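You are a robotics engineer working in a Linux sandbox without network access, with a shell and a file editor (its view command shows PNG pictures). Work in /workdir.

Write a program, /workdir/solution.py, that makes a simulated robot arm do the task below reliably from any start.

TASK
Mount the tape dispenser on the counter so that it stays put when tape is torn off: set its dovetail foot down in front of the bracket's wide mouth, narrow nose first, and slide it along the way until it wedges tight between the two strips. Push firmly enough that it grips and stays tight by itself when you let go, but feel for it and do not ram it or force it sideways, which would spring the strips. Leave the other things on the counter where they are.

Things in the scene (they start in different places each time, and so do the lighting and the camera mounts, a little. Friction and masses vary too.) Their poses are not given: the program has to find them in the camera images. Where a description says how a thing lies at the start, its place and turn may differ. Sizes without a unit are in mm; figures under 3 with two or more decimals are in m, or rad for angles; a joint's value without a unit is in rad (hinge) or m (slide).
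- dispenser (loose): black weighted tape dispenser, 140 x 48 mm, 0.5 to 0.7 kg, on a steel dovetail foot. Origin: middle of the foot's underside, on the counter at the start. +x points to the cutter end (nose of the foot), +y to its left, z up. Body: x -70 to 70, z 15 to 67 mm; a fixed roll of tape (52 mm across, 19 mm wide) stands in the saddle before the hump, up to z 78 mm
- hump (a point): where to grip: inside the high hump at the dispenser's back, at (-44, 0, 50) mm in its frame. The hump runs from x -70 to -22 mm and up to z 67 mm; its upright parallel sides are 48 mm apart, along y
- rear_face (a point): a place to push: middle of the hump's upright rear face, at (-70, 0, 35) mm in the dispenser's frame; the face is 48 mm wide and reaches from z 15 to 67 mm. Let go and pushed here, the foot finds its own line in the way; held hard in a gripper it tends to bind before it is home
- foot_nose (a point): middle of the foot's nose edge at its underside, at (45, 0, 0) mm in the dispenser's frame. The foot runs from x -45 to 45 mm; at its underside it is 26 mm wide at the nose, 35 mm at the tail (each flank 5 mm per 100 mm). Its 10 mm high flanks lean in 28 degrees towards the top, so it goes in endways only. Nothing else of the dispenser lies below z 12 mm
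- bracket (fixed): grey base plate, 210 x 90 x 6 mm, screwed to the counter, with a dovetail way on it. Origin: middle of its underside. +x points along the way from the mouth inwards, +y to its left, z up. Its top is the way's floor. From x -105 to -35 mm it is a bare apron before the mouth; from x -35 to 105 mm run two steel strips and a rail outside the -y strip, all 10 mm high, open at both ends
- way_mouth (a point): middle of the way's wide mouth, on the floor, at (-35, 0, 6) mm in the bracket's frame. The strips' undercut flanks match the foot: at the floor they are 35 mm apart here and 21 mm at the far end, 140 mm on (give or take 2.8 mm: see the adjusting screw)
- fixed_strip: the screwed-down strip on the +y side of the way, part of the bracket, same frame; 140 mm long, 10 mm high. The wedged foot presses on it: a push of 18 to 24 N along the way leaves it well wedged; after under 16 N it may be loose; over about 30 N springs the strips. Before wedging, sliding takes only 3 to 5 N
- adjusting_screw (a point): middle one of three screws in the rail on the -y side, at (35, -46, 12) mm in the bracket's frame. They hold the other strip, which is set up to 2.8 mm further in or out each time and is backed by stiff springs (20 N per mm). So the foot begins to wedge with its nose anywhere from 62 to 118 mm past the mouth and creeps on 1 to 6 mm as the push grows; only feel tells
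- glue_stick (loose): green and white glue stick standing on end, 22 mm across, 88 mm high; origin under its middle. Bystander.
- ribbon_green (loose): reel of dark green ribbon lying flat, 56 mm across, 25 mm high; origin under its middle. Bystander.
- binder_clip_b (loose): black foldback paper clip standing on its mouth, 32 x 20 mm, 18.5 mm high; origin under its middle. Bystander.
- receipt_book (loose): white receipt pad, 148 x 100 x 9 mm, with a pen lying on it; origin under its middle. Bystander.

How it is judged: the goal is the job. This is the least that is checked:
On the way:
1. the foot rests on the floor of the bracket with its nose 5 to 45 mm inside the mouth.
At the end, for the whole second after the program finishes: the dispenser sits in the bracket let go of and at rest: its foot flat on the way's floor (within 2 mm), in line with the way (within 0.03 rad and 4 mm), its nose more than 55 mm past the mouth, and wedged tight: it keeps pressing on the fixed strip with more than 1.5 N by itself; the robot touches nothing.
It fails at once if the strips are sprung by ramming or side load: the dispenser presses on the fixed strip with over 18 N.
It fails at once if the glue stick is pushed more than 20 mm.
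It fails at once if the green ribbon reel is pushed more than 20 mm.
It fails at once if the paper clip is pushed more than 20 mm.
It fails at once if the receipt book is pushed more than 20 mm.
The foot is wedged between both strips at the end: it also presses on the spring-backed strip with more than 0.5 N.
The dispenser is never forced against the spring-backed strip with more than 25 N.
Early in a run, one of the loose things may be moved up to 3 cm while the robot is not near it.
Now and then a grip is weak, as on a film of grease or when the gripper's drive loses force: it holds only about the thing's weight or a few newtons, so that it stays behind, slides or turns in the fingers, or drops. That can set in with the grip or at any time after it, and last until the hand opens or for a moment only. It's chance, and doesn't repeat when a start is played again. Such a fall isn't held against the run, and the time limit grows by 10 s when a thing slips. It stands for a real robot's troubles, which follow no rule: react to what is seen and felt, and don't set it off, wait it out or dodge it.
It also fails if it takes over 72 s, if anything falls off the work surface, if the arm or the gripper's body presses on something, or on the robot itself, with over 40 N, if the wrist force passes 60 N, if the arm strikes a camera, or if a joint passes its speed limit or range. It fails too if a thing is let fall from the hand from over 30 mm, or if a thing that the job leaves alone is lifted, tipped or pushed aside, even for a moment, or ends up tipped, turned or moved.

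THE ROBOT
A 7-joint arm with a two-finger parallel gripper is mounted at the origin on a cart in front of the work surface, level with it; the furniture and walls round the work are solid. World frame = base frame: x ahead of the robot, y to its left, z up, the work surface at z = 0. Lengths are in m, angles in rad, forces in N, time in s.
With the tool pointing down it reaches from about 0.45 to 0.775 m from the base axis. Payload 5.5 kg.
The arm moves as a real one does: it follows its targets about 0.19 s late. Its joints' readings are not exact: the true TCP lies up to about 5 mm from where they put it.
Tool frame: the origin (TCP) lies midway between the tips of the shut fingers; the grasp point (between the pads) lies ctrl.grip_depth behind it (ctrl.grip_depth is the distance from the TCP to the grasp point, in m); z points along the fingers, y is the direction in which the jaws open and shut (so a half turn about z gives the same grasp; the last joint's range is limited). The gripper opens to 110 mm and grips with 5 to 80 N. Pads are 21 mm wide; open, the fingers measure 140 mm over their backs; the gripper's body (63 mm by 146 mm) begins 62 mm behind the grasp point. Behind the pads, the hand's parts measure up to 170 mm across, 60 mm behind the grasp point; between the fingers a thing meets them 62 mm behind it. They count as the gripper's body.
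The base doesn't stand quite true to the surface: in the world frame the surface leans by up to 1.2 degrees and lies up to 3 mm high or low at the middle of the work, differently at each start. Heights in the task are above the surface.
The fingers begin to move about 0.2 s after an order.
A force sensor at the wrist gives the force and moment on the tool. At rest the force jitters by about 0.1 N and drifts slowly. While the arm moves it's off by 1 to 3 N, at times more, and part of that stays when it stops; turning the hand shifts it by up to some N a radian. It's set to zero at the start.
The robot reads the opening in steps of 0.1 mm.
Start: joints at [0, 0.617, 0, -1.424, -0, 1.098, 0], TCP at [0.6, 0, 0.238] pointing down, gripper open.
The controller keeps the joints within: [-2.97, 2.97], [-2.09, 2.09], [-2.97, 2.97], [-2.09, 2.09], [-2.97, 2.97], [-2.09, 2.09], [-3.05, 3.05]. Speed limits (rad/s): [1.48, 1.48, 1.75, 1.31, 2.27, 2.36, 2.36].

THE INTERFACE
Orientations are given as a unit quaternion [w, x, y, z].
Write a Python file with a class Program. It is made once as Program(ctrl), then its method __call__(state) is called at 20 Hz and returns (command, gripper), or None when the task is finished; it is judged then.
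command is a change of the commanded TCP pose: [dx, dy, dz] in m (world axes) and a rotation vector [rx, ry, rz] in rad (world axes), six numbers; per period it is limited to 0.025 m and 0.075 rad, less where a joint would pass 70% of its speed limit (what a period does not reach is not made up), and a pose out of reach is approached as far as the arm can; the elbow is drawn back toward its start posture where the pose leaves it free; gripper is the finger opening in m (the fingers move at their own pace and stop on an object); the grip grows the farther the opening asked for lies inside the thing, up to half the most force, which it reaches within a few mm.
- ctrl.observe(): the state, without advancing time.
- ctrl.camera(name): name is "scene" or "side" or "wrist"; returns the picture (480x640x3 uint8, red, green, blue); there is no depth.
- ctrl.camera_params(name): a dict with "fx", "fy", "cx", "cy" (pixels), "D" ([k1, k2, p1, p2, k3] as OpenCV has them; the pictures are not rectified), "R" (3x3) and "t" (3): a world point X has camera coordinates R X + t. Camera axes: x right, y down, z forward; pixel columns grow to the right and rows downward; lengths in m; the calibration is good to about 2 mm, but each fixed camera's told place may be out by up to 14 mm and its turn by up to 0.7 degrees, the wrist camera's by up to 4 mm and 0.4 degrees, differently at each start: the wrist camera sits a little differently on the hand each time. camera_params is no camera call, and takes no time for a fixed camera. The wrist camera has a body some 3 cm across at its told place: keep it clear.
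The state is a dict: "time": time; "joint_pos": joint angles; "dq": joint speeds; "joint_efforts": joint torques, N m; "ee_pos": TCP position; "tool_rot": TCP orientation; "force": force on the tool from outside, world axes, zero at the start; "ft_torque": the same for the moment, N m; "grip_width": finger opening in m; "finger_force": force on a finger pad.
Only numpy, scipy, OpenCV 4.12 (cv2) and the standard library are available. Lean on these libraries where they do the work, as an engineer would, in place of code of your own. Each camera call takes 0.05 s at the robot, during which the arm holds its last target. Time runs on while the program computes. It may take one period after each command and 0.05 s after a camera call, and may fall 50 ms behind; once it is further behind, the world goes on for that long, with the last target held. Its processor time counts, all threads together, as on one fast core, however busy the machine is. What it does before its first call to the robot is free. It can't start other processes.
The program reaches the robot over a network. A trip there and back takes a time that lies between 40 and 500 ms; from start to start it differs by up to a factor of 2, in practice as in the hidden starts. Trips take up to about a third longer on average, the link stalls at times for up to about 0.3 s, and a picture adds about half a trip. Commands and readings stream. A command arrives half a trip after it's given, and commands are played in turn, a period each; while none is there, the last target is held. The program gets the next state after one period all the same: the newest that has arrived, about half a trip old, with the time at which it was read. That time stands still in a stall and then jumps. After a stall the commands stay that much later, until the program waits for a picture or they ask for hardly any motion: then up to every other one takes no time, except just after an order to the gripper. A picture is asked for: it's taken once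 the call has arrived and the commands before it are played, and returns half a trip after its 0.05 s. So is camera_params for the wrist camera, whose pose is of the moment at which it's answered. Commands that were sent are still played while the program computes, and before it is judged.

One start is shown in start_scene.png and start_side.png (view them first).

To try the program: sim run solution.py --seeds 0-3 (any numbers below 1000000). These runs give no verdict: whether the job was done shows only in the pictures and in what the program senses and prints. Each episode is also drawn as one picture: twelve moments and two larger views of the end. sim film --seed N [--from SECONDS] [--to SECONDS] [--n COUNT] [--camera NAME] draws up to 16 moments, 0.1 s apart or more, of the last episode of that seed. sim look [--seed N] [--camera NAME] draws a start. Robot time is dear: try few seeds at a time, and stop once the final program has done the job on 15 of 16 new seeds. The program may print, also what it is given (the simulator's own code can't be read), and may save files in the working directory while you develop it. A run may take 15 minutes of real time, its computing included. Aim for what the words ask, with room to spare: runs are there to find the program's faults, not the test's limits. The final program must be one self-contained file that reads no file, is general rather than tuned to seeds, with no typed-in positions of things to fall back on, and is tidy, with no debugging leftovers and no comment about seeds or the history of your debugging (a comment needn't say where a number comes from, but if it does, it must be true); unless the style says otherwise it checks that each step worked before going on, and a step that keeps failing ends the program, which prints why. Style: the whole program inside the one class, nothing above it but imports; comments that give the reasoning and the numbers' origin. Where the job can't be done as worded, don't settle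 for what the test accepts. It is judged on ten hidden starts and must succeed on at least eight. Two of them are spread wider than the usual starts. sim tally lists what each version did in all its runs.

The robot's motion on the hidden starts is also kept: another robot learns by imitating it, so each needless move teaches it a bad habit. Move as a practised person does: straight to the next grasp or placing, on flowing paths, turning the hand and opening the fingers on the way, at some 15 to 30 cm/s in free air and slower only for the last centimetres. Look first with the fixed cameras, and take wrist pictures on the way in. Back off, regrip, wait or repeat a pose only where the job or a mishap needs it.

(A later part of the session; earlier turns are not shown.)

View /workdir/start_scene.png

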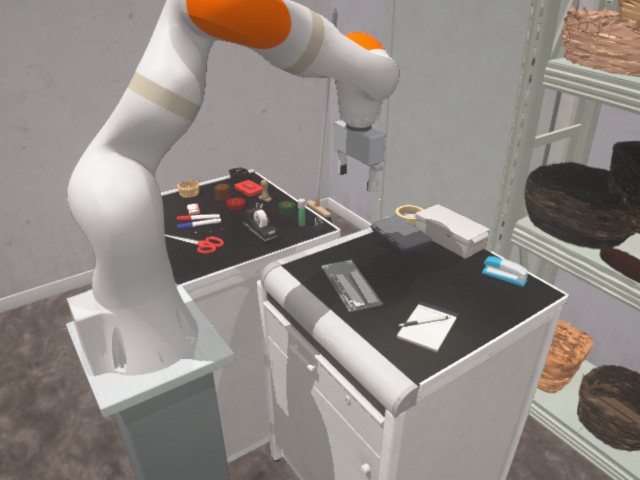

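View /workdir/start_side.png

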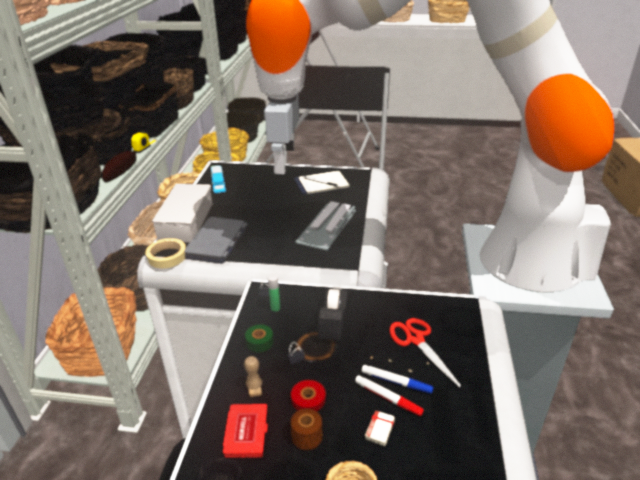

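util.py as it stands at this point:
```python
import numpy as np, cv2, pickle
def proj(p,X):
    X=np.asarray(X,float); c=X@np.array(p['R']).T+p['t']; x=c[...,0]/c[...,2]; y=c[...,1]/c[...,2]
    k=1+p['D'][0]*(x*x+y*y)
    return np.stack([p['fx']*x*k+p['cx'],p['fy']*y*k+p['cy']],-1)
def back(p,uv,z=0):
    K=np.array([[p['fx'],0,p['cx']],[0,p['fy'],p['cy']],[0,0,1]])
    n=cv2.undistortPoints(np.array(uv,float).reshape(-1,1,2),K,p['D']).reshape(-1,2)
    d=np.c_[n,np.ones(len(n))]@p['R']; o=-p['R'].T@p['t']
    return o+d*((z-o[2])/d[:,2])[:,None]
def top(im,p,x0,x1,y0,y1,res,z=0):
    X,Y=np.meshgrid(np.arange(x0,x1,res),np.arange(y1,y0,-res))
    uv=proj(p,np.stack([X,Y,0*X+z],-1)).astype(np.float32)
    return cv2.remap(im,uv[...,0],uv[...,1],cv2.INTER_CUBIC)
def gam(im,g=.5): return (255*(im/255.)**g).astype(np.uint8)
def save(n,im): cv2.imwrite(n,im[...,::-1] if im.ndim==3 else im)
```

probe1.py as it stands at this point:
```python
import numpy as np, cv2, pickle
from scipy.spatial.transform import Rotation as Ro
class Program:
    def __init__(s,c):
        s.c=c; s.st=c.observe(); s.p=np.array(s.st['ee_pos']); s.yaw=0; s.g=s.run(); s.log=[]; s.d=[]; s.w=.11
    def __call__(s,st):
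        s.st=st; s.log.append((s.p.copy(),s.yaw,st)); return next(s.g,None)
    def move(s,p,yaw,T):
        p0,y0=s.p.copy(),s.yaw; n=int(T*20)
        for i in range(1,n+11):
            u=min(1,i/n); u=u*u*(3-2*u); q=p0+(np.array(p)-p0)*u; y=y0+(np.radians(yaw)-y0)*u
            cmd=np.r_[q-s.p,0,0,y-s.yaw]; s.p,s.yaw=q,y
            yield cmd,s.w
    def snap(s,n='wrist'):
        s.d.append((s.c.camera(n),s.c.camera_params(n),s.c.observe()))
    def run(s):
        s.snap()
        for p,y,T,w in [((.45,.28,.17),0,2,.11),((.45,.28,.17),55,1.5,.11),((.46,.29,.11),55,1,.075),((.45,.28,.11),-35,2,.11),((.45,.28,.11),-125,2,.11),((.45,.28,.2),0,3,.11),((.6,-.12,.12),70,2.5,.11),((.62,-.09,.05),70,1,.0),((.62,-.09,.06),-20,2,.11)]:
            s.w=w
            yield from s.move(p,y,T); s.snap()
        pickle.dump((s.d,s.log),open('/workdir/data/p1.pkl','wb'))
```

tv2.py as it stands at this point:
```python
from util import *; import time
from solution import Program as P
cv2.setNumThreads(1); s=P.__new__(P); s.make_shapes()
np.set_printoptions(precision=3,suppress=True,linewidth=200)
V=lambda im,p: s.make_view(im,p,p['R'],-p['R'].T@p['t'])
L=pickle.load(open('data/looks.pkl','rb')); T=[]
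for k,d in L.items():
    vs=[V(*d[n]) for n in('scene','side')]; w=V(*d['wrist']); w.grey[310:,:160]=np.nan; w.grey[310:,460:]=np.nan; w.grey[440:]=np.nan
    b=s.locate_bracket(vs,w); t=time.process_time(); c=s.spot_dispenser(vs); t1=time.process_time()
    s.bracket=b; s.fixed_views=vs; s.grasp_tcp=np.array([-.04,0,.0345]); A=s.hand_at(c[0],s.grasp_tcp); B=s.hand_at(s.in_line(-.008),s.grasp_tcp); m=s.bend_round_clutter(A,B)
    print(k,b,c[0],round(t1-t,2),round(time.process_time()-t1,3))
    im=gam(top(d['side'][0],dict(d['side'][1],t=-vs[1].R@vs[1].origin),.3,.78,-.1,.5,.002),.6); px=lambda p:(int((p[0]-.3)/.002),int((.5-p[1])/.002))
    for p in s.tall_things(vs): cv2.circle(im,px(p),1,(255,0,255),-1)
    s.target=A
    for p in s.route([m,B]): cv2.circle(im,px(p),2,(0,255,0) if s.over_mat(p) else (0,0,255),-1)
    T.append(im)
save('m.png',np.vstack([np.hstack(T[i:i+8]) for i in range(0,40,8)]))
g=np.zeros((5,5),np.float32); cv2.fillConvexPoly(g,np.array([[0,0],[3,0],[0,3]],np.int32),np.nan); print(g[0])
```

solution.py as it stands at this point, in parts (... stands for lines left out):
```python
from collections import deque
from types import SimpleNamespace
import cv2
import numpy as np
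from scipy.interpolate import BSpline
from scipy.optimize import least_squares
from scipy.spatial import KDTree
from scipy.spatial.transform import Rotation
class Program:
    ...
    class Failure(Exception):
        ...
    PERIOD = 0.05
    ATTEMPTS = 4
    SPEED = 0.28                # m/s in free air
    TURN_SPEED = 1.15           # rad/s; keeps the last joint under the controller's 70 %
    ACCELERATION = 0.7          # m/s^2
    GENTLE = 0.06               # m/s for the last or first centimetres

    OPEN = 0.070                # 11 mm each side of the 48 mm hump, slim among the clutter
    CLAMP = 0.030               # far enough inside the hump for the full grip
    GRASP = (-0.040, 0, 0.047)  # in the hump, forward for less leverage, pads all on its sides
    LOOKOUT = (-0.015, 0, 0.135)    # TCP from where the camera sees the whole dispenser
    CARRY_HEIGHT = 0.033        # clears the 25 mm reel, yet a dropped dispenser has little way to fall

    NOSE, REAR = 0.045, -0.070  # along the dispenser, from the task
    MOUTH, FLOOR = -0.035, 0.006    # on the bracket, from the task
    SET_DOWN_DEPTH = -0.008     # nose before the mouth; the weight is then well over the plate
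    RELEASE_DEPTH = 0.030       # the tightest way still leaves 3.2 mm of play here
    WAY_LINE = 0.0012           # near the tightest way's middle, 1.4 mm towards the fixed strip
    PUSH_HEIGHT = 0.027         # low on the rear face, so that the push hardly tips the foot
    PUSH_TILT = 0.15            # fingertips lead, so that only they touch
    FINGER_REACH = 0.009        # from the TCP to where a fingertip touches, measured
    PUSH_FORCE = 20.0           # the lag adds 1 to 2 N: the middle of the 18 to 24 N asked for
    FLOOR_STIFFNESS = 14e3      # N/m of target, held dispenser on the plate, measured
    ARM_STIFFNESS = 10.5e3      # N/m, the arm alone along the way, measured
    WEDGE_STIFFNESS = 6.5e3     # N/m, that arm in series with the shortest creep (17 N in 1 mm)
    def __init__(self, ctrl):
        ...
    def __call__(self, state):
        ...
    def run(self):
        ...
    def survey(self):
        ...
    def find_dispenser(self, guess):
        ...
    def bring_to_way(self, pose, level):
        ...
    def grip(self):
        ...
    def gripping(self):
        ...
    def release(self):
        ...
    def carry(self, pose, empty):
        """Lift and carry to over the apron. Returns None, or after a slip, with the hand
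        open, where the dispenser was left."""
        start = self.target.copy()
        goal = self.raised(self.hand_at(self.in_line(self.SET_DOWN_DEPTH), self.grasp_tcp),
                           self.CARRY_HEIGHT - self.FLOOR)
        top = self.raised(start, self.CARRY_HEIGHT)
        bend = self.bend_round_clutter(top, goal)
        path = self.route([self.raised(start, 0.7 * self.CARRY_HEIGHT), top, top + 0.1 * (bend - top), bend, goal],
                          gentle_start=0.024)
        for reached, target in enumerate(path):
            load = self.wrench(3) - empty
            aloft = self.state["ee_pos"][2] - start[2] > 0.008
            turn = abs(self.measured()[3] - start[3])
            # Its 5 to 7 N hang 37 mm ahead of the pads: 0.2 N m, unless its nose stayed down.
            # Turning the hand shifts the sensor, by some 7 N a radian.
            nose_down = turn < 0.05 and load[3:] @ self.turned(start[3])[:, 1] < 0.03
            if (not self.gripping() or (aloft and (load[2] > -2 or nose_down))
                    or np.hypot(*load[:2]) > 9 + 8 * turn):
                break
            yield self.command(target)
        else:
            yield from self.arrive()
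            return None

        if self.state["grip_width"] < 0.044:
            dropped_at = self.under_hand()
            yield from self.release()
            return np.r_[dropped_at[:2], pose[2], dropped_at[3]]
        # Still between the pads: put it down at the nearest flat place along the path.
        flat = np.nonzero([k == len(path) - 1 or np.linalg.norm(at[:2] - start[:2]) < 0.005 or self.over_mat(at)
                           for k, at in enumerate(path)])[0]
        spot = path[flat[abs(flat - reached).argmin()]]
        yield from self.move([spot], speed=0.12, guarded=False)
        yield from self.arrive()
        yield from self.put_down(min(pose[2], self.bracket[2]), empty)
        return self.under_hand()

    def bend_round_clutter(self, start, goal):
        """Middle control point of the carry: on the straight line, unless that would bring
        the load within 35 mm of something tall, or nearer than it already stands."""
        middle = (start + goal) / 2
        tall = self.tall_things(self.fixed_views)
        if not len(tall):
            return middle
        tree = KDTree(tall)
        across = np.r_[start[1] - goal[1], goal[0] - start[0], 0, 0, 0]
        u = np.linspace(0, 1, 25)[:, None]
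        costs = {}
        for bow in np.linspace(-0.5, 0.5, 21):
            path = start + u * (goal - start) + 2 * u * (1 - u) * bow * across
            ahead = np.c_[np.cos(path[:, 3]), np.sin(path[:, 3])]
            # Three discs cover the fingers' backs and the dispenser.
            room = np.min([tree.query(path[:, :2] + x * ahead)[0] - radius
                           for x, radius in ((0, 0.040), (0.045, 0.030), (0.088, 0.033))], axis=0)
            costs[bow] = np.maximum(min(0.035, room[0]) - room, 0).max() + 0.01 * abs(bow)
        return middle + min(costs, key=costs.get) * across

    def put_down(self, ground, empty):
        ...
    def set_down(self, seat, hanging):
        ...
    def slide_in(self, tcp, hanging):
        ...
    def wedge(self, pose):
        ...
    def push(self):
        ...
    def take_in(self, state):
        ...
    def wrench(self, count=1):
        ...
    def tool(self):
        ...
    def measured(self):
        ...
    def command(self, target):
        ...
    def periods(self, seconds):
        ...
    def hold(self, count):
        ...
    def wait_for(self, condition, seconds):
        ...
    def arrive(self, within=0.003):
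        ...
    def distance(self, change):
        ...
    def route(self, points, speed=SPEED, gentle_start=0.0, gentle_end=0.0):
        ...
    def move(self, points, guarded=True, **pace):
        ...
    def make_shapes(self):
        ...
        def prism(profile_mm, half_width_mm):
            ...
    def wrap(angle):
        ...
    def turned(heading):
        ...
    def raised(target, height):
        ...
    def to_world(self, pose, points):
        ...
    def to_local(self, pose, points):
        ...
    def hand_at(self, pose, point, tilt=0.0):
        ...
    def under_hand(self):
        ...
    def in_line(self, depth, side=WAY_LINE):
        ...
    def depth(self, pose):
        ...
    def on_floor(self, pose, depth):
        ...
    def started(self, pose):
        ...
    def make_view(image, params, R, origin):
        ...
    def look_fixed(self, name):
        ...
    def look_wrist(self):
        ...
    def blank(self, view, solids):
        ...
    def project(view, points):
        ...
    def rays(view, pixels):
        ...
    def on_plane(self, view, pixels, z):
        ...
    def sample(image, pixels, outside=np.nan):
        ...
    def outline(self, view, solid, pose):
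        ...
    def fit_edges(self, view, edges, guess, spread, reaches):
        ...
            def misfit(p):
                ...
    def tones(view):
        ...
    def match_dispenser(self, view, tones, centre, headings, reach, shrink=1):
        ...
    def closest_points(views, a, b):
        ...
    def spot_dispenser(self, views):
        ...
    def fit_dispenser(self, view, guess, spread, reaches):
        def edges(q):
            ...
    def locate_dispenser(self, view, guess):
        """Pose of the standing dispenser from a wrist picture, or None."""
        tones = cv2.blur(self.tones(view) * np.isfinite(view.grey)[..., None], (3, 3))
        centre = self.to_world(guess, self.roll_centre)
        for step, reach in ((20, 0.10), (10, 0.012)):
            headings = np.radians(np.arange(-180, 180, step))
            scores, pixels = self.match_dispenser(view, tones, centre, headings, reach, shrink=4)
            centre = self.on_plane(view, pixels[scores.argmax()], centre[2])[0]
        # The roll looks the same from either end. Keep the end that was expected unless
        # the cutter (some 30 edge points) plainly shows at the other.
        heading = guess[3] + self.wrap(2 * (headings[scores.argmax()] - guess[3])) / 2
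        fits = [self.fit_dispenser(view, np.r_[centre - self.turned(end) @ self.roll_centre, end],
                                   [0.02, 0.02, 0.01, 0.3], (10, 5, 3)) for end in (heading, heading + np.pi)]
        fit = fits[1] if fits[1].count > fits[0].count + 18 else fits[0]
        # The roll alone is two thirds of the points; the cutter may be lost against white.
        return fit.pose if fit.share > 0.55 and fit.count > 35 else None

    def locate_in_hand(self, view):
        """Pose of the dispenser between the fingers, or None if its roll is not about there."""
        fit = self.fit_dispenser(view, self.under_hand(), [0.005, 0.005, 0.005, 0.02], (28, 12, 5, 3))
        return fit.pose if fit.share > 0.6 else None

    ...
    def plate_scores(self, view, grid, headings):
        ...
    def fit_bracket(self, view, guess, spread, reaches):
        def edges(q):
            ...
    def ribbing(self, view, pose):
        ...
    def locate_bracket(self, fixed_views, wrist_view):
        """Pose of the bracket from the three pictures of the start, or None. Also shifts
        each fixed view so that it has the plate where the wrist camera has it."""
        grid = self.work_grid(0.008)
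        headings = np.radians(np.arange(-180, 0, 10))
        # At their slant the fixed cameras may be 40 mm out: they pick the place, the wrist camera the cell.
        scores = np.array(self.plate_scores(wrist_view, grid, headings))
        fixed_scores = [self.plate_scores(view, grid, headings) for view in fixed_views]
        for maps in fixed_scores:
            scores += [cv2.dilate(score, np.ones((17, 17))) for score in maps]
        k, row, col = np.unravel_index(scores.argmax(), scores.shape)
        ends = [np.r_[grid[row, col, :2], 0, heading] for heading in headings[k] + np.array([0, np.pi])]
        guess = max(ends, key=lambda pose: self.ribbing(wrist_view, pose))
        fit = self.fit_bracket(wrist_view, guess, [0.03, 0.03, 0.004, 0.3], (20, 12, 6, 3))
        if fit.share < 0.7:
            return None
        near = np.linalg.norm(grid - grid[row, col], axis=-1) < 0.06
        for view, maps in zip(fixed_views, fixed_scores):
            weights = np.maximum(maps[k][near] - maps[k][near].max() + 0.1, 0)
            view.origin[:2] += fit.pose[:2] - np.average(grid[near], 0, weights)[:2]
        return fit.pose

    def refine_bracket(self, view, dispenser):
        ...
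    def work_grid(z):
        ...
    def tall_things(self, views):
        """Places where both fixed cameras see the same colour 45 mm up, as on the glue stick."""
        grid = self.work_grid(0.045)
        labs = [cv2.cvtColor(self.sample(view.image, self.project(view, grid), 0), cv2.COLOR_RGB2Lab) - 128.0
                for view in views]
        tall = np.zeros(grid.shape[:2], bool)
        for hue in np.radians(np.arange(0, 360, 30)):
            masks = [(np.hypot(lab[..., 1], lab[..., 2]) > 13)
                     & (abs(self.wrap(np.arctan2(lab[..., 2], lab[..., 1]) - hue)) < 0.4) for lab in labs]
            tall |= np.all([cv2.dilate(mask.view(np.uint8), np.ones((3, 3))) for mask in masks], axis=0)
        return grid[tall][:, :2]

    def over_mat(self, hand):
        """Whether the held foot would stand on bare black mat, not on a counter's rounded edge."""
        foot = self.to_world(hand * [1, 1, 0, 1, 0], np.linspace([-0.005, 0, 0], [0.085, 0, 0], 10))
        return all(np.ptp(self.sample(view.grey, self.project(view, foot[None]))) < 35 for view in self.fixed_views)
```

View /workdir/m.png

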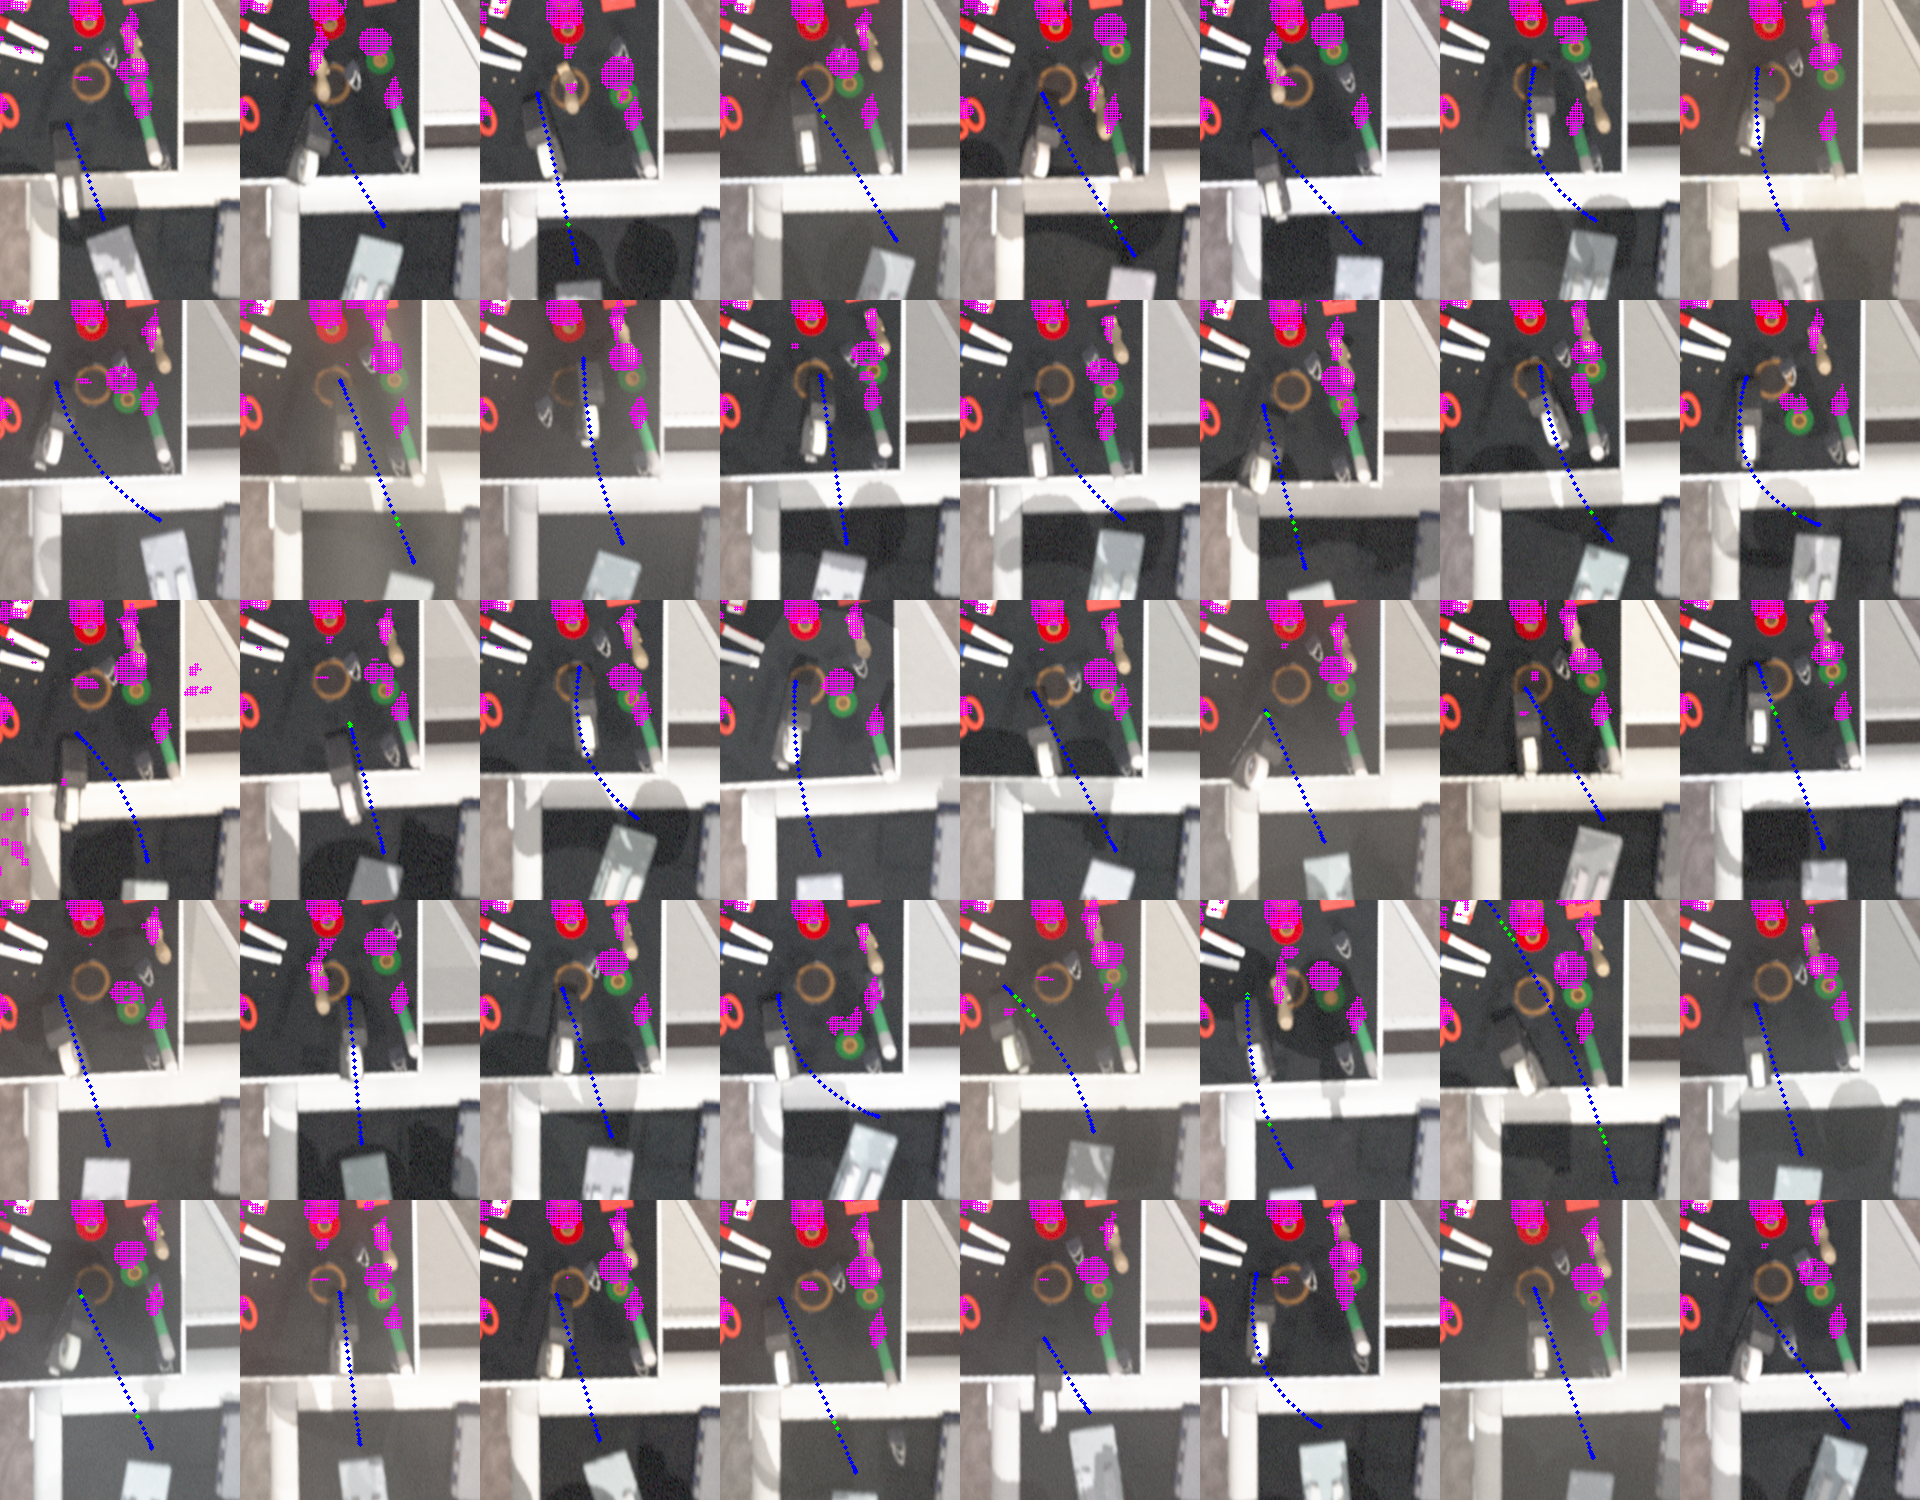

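```bash
cd /workdir; cat > ed.py <<'E'
s=open('solution.py').read()
def rep(a,b):
    global s; assert s.count(a)==1,(s.count(a),a); s=s.replace(a,b)
def cut(a,b,new=''):
    global s; i=s.index(a); j=len(s) if b is None else s.index(b,i); s=s[:i]+new+s[j:]
def done(): open('solution.py','w').write(s.rstrip()+'\n'); open('dev.py','w').write(s+open('devtail.py').read())
E
python3 - <<'E'
from ed import *
cut('    def over_mat',None)
cut('        # Still between the pads','        return self.under_hand()','''        # Still between the pads. Counter edges lie on the way, so put it down at the
        # nearer of the two places known to be flat: where it stood, or the apron.
        spot, ground = min((start, pose[2]), (goal, self.bracket[2] + self.FLOOR),
                           key=lambda end: np.linalg.norm((end[0] - self.target)[:2]))
        yield from self.move([self.raised(spot, self.state["ee_pos"][2] - spot[2])], speed=0.12, guarded=False)
        yield from self.arrive()
        yield from self.put_down(ground, empty)
''')
rep("for reached, target in enumerate(path):","for target in path:")
cut('            weights = np.maximum(maps[k][near]','        return fit.pose','''            rough = np.r_[grid[near][maps[k][near].argmax(), :2], fit.pose[2:]]
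            own = self.fit_bracket(view, rough, [0.03, 0.03, 0.0005, 0.02], (9, 5, 3))
            if own.share > 0.7:
                view.origin += fit.pose[:3] - own.pose[:3]
''')
cut('        labs = [','        tall = np.zeros','''        labs = []
        for view in views:
            top = self.sample(view.image, self.project(view, grid), 0)
            lamp = np.percentile(view.image[::8, ::8], 85, axis=(0, 1))      # the room is mostly white
            labs.append(cv2.cvtColor((top * (lamp.min() / lamp)).astype(np.uint8), cv2.COLOR_RGB2Lab) - 128.0)
''')
rep('''        if not len(tall):''','''        tall = tall[np.linalg.norm(tall - self.to_world(start, [0.04, 0, 0])[:2], axis=1) > 0.04]    # not its own roll
        if not len(tall):''')
rep("OPEN = 0.070                # 11 mm","OPEN = 0.066                # 9 mm")
done()
E
sed -i 's/(0,255,0) if s.over_mat(p) else (0,0,255)/(0,255,255)/' tv2.py; python3 tv2.py | awk '{printf "%s  ", $0; if (NR%2==0) print ""}'
python3 -c "
from util import *
from scipy.optimize import least_squares
d,l=pickle.load(open('data/p1.pkl','rb'))
for k in ({1:(126,100),4:(38,238),6:(146,96),2:(335,-1)},):
  o=least_squares(lambda X:np.concatenate([proj(d[i][1],X)-u for i,u in k.items()]),[.45,.28,.05]); print(o.x,o.fun)
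L=pickle.load(open('data/looks.pkl','rb')); save('m2.png',np.vstack([np.hstack([L[k][n][0] for n in ('scene','side')]) for k in (31,36)]))
"
```

View /workdir/m2.png

```text
1 [ 0.546 -0.061 -0.003 -1.261] [ 0.435  0.209  0.    -1.571] 0.58 0.126  2 [ 0.55  -0.075 -0.007 -1.859] [ 0.431  0.257  0.    -2.094] 0.36 0.036  
3 [ 0.501 -0.155 -0.012 -1.519] [ 0.423  0.286  0.    -1.309] 0.51 0.036  4 [ 0.614 -0.103 -0.005 -1.865] [ 0.464  0.298  0.    -1.571] 0.67 0.036  
5 [ 0.628 -0.137 -0.008 -1.729] [ 0.451  0.279  0.    -1.833] 0.57 0.036  6 [ 0.608 -0.114 -0.    -1.66 ] [ 0.435  0.2    0.    -1.309] 0.42 0.035  
7 [ 0.586 -0.067 -0.002 -1.763] [ 0.488  0.325  0.    -1.571] 0.9 0.036  8 [ 0.539 -0.084 -0.006 -1.374] [ 0.445  0.33   0.    -1.833] 0.62 0.039  
9 [ 0.642 -0.066 -0.005 -1.38 ] [ 0.401  0.3    0.    -1.833] 0.74 0.035  10 [ 0.615 -0.148 -0.006 -1.82 ] [ 0.5    0.304  0.    -1.571] 0.61 0.033  
11 [ 0.542 -0.108 -0.009 -1.906] [ 0.507  0.347  0.    -1.571] 0.46 0.034  12 [ 0.523 -0.111 -0.003 -1.803] [ 0.489  0.309  0.    -1.833] 0.5 0.035  
13 [ 0.604 -0.065 -0.003 -1.744] [ 0.451  0.273  0.    -1.571] 0.37 0.036  14 [ 0.54  -0.161 -0.011 -1.325] [ 0.414  0.259 -0.    -2.094] 0.47 0.036  
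15 [ 0.601 -0.101 -0.006 -1.894] [ 0.508  0.329  0.    -1.309] 0.95 0.034  16 [ 0.562 -0.077 -0.001 -1.685] [ 0.431  0.302  0.    -1.571] 0.36 0.037  
17 [ 0.581 -0.15  -0.003 -1.669] [ 0.443  0.201  0.    -1.833] 0.47 0.034  18 [ 0.549 -0.127 -0.    -1.873] [ 0.527  0.209 -0.    -1.309] 0.51 0.036  
19 [ 0.574 -0.059 -0.006 -1.888] [ 0.497  0.325  0.    -1.571] 0.49 0.039  20 [ 0.499 -0.139 -0.006 -1.561] [ 0.44   0.308  0.    -1.833] 0.31 0.037  
21 [ 0.574 -0.124 -0.001 -1.862] [ 0.457  0.278  0.    -1.309] 0.33 0.036  22 [ 0.561 -0.111 -0.009 -1.464] [ 0.409  0.249  0.    -2.094] 0.62 0.037  
23 [ 0.59  -0.062  0.002 -1.848] [ 0.471  0.281  0.    -1.571] 0.25 0.035  24 [ 0.587 -0.124 -0.009 -1.564] [ 0.451  0.337 -0.    -1.571] 0.56 0.035  
25 [ 0.505 -0.118 -0.002 -1.666] [ 0.433  0.269  0.    -1.309] 0.51 0.037  26 [ 0.559 -0.114 -0.006 -1.434] [ 0.517  0.264  0.    -1.571] 0.63 0.036  
27 [ 0.546 -0.101 -0.008 -1.695] [ 0.462  0.284  0.    -1.571] 0.32 0.036  28 [ 0.575 -0.055 -0.004 -1.902] [ 0.415  0.271  0.    -1.571] 0.42 0.036  
29 [ 0.544 -0.089 -0.002 -1.74 ] [ 0.399  0.285  0.    -1.309] 0.55 0.037  30 [ 0.489 -0.164 -0.015 -1.511] [ 0.405  0.286 -0.    -1.309] 0.36 0.034  
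31 [ 0.648 -0.194 -0.001 -1.598] [ 0.456  0.256  0.    -1.309] 0.36 0.037  32 [ 0.524 -0.136 -0.005 -1.704] [ 0.451  0.255  0.    -1.571] 0.83 0.038  
33 [ 0.58  -0.122 -0.006 -1.752] [ 0.437  0.289  0.    -2.094] 0.58 0.035  34 [ 0.552 -0.117 -0.009 -1.468] [ 0.5    0.28  -0.    -1.571] 0.55 0.038  
35 [ 0.579 -0.103 -0.01  -1.252] [ 0.44   0.278 -0.    -1.833] 0.56 0.036  36 [ 0.562 -0.172 -0.006 -1.641] [ 0.42   0.276  0.    -1.571] 0.51 0.036  
37 [ 0.575 -0.053 -0.009 -1.436] [ 0.468  0.184 -0.    -1.571] 0.7 0.037  38 [ 0.55  -0.081 -0.007 -1.486] [ 0.411  0.319  0.    -1.571] 0.67 0.035  
39 [ 0.587 -0.142 -0.005 -1.708] [ 0.489  0.287  0.    -1.571] 0.95 0.036  40 [ 0.597 -0.077 -0.006 -1.881] [ 0.433  0.264  0.    -1.833] 0.36 0.035  
[nan nan nan nan  0.]  [0.53467448 0.38292906 0.03464894] [ 5.88230776 -8.69031024  2.27094465 12.46202095  5.2184545  -3.70120075
 -1.13684041 -3.98419088]
```

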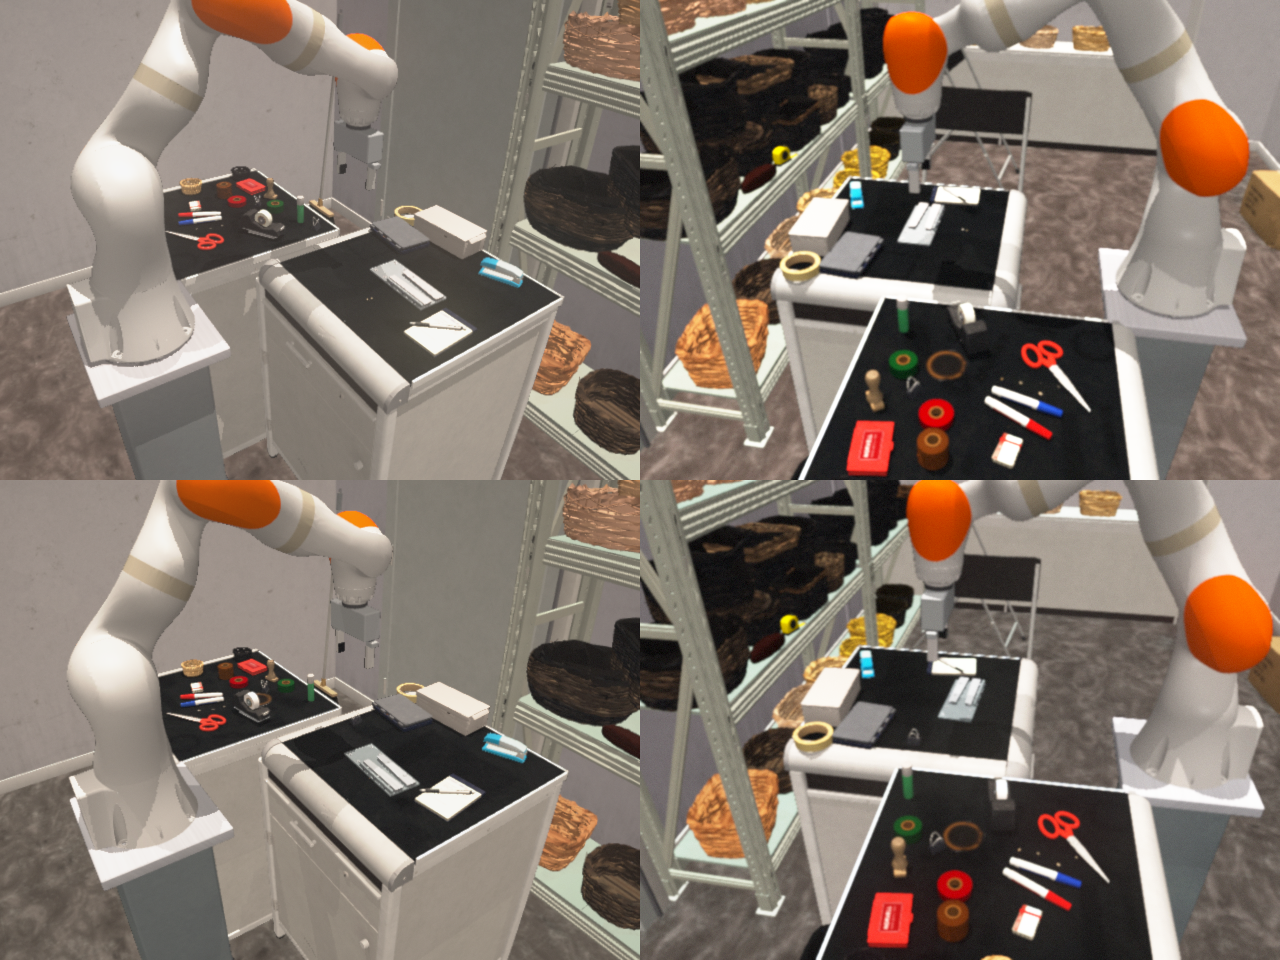

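```bash
cd /workdir; python3 - <<'E'
from ed import *
cut("    CARRY_HEIGHT = ","\n\n    NOSE","""    # The foot clears the reel and the clips' wire handles (35 mm, measured), yet stays
    # low, so that a dispenser that slips has little way to fall.
    CARRY_HEIGHT = 0.043
    APRON_HEIGHT = 0.022        # from here the plate's edges show well beside the held body""")
cut("        goal = self.raised(self.hand_at(self.in_line","        for target in path:","""        seat = self.hand_at(self.in_line(self.SET_DOWN_DEPTH), self.grasp_tcp)
        goal = self.raised(seat, self.APRON_HEIGHT)
        if np.linalg.norm((seat - start)[:2]) < 0.05:       # picked up again at the bracket
            points = [self.raised(start, share * (goal[2] - start[2])) for share in (0.7, 1)]
        else:
            top, over = self.raised(start, self.CARRY_HEIGHT), self.raised(seat, self.CARRY_HEIGHT - self.FLOOR)
            bend = self.bend_round_clutter(top, over)
            points = [self.raised(top, -0.012), top, top + 0.1 * (bend - top), bend, over + 0.2 * (bend - over), over]
        path = self.route(points + [goal], gentle_start=0.020)
""")
done()
E
sim run dev.py --seeds 1-4
```

```text
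seed 1: ran (28.91 s, 0.88 s of it while the program computed)
  peaks (forces smoothed over 0.04 s; joint_speed as a share of its limit): {'wrist_N': 22.81, 'joint_speed': 0.58}
  printed:
    guess [ 0.4344  0.2074 -0.     -1.5708] found [ 0.4589  0.1856  0.0013 -1.4698] B [ 0.546  -0.0614 -0.0033 -1.2605]
    bow [0. 0.]
    in hand (array([-0.2,  3. , -2.3]), -0.014, array([-88.3,   4. ,  25.6]))
    refine True [ 3.2 -3.4  0.2 -0.8] D in B [-92.5   1.8  25.4] -0.014
    touch at 1.6 hang [-5.5  -0.03 -5.86  0.17  0.09  0.09]
    in hand (array([-0.6,  2.3, -2.5]), -0.014, array([-50.5,   0.3,   7.3]))
    refine True [ 0.1  0.9  0.1 -0. ] D in B [18.4  0.9  7.1] 0.002
    Wedged with 22.7 N, the nose 98 mm past the mouth.
    427538 find_dispenser@0.0 bring_to_way@4.1 grip@5.5 carry@6.1 set_down@8.0 slide_in@9.9 release@13.4 wedge@13.7 push@15.5 wedge@26.1 end@27.2
    push: drift [-0.2 -0.3  0.5] Kenv 3.3 maxside 2.3
    slide F [-12.7  -3.7  -0.4] [ 0.5  0.9 22.7]
seed 2: ran (33.77 s, 0.86 s of it while the program computed)
  peaks (forces smoothed over 0.04 s; joint_speed as a share of its limit): {'wrist_N': 36.95, 'joint_speed': 0.57}
  printed:
    guess [ 0.4277  0.2544 -0.     -2.0944] found [ 0.4449  0.2612 -0.0015 -1.9713] B [ 0.5502 -0.0753 -0.0071 -1.8596]
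    bow [0. 0.]
    Trying again: the dispenser slipped on the way.
    guess [ 0.4455  0.262  -0.0005 -1.971 ] found [ 0.4439  0.2623 -0.0012 -1.9917] B [ 0.5502 -0.0753 -0.0071 -1.8596]
    bow [0. 0.]
    in hand (array([ 1.3, -0.9, -4.5]), -0.016, array([-86.6,   0.1,  23.3]))
    refine True [ 1.2  1.9  1.9 -6.8] D in B [-84.5  -1.   21.4] -0.009
    touch at 4.1 hang [-2.64 -0.74 -6.04  0.19 -0.1  -0.02]
    in hand (array([-3.8, -0.9, -8.8]), -0.017, array([-55.2,   0.8,   5.3]))
    refine True [ 0.3  0.3 -0.   0.2] D in B [0.4 0.9 6.6] 0.002
    Wedged with 21.6 N, the nose 80 mm past the mouth.
    411445 find_dispenser@0.0 bring_to_way@4.2 grip@5.7 carry@6.3 put_down@7.7 release@10.9 find_dispenser@11.2 bring_to_way@12.4 grip@13.9 carry@14.4 set_down@16.6 slide_in@17.7 release@21.2 wedge@21.5 push@23.2 wedge@31.1 end@32.1
    push: drift [ 0.3  0.1 -0.2] Kenv 3.7 maxside 0.9
    slide F [-8.  -3.1  0. ] [ 0.   0.5 12.5]
seed 3: ran (30.5 s, 1.07 s of it while the program computed)
  peaks (forces smoothed over 0.04 s; joint_speed as a share of its limit): {'wrist_N': 28.53, 'joint_speed': 0.62}
  printed:
    guess [ 0.386  0.239  0.    -1.309] found [ 0.448   0.2653 -0.0041 -1.2447] B [ 0.5006 -0.155  -0.0121 -1.5186]
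    bow [0. 0.]
    in hand (array([ 0.5, -0.5,  0.7]), -0.004, array([-87.5,   0.6,  28.6]))
    refine True [ 2.6 -2.8  7.3 -0.4] D in B [-90.5  -1.9  21.3] -0.003
    touch at 0.8 hang [ 0.16 -1.94 -6.26  0.14 -0.02 -0.  ]
    in hand (array([ 0.1, -2. ,  0.6]), -0.0, array([-50.5,  -0.8,   6.6]))
    refine True [ 0.3  0.5  0.5 -0.9] D in B [16.6 -1.7  6.4] 0.0
    Wedged with 22.3 N, the nose 97 mm past the mouth.
    410276 find_dispenser@0.0 bring_to_way@4.0 grip@5.6 carry@6.1 set_down@8.7 slide_in@10.8 release@14.2 wedge@14.5 push@16.8 wedge@27.7 end@28.8
    push: drift [-0.2  0.4  0.3] Kenv 2.7 maxside 2.5
    slide F [-18.2  -6.9  -0.1] [ 0.1  0.5 32.1]
seed 4: ran (29.82 s, 1.04 s of it while the program computed)
  peaks (forces smoothed over 0.04 s; joint_speed as a share of its limit): {'wrist_N': 22.44, 'joint_speed': 0.62}
  printed:
    guess [ 0.461   0.2948 -0.     -1.5708] found [ 0.4597  0.287  -0.0028 -1.4541] B [ 0.6141 -0.1029 -0.0049 -1.8645]
    bow [0. 0.]
    in hand (array([ 0.8,  0.3, -0.3]), -0.005, array([-87.2,   1.2,  27.5]))
    refine True [-1.7 -2.6 -0.1  0.2] D in B [-90.2   2.1  27.6] -0.005
    touch at 0.7 hang [ 1.72  4.63 -6.14  0.31 -0.11  0.04]
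    in hand (array([ 0.2, -0.1, -0.2]), -0.005, array([-50.6,   0.7,   7. ]))
    refine True [-0.1  0.3  0.4  1.8] D in B [18.1  0.2  8.2] -0.002
    Wedged with 21.0 N, the nose 98 mm past the mouth.
    415535 find_dispenser@0.0 bring_to_way@3.9 grip@5.6 carry@6.0 set_down@8.6 slide_in@10.6 release@13.6 wedge@13.9 push@15.6 wedge@27.1 end@28.2
    push: drift [-0.3 -0.3  0. ] Kenv 0.4 maxside 2.1
    slide F [-8.7 -3.7  0. ] [ 0.   0.4 13.9]
seed 1 drawn, picture: /workdir/pics/film_23_1.png
seed 2 drawn, picture: /workdir/pics/film_23_2.png
seed 3 drawn, picture: /workdir/pics/film_23_3.png
seed 4 drawn, picture: /workdir/pics/film_23_4.png
4 run
```

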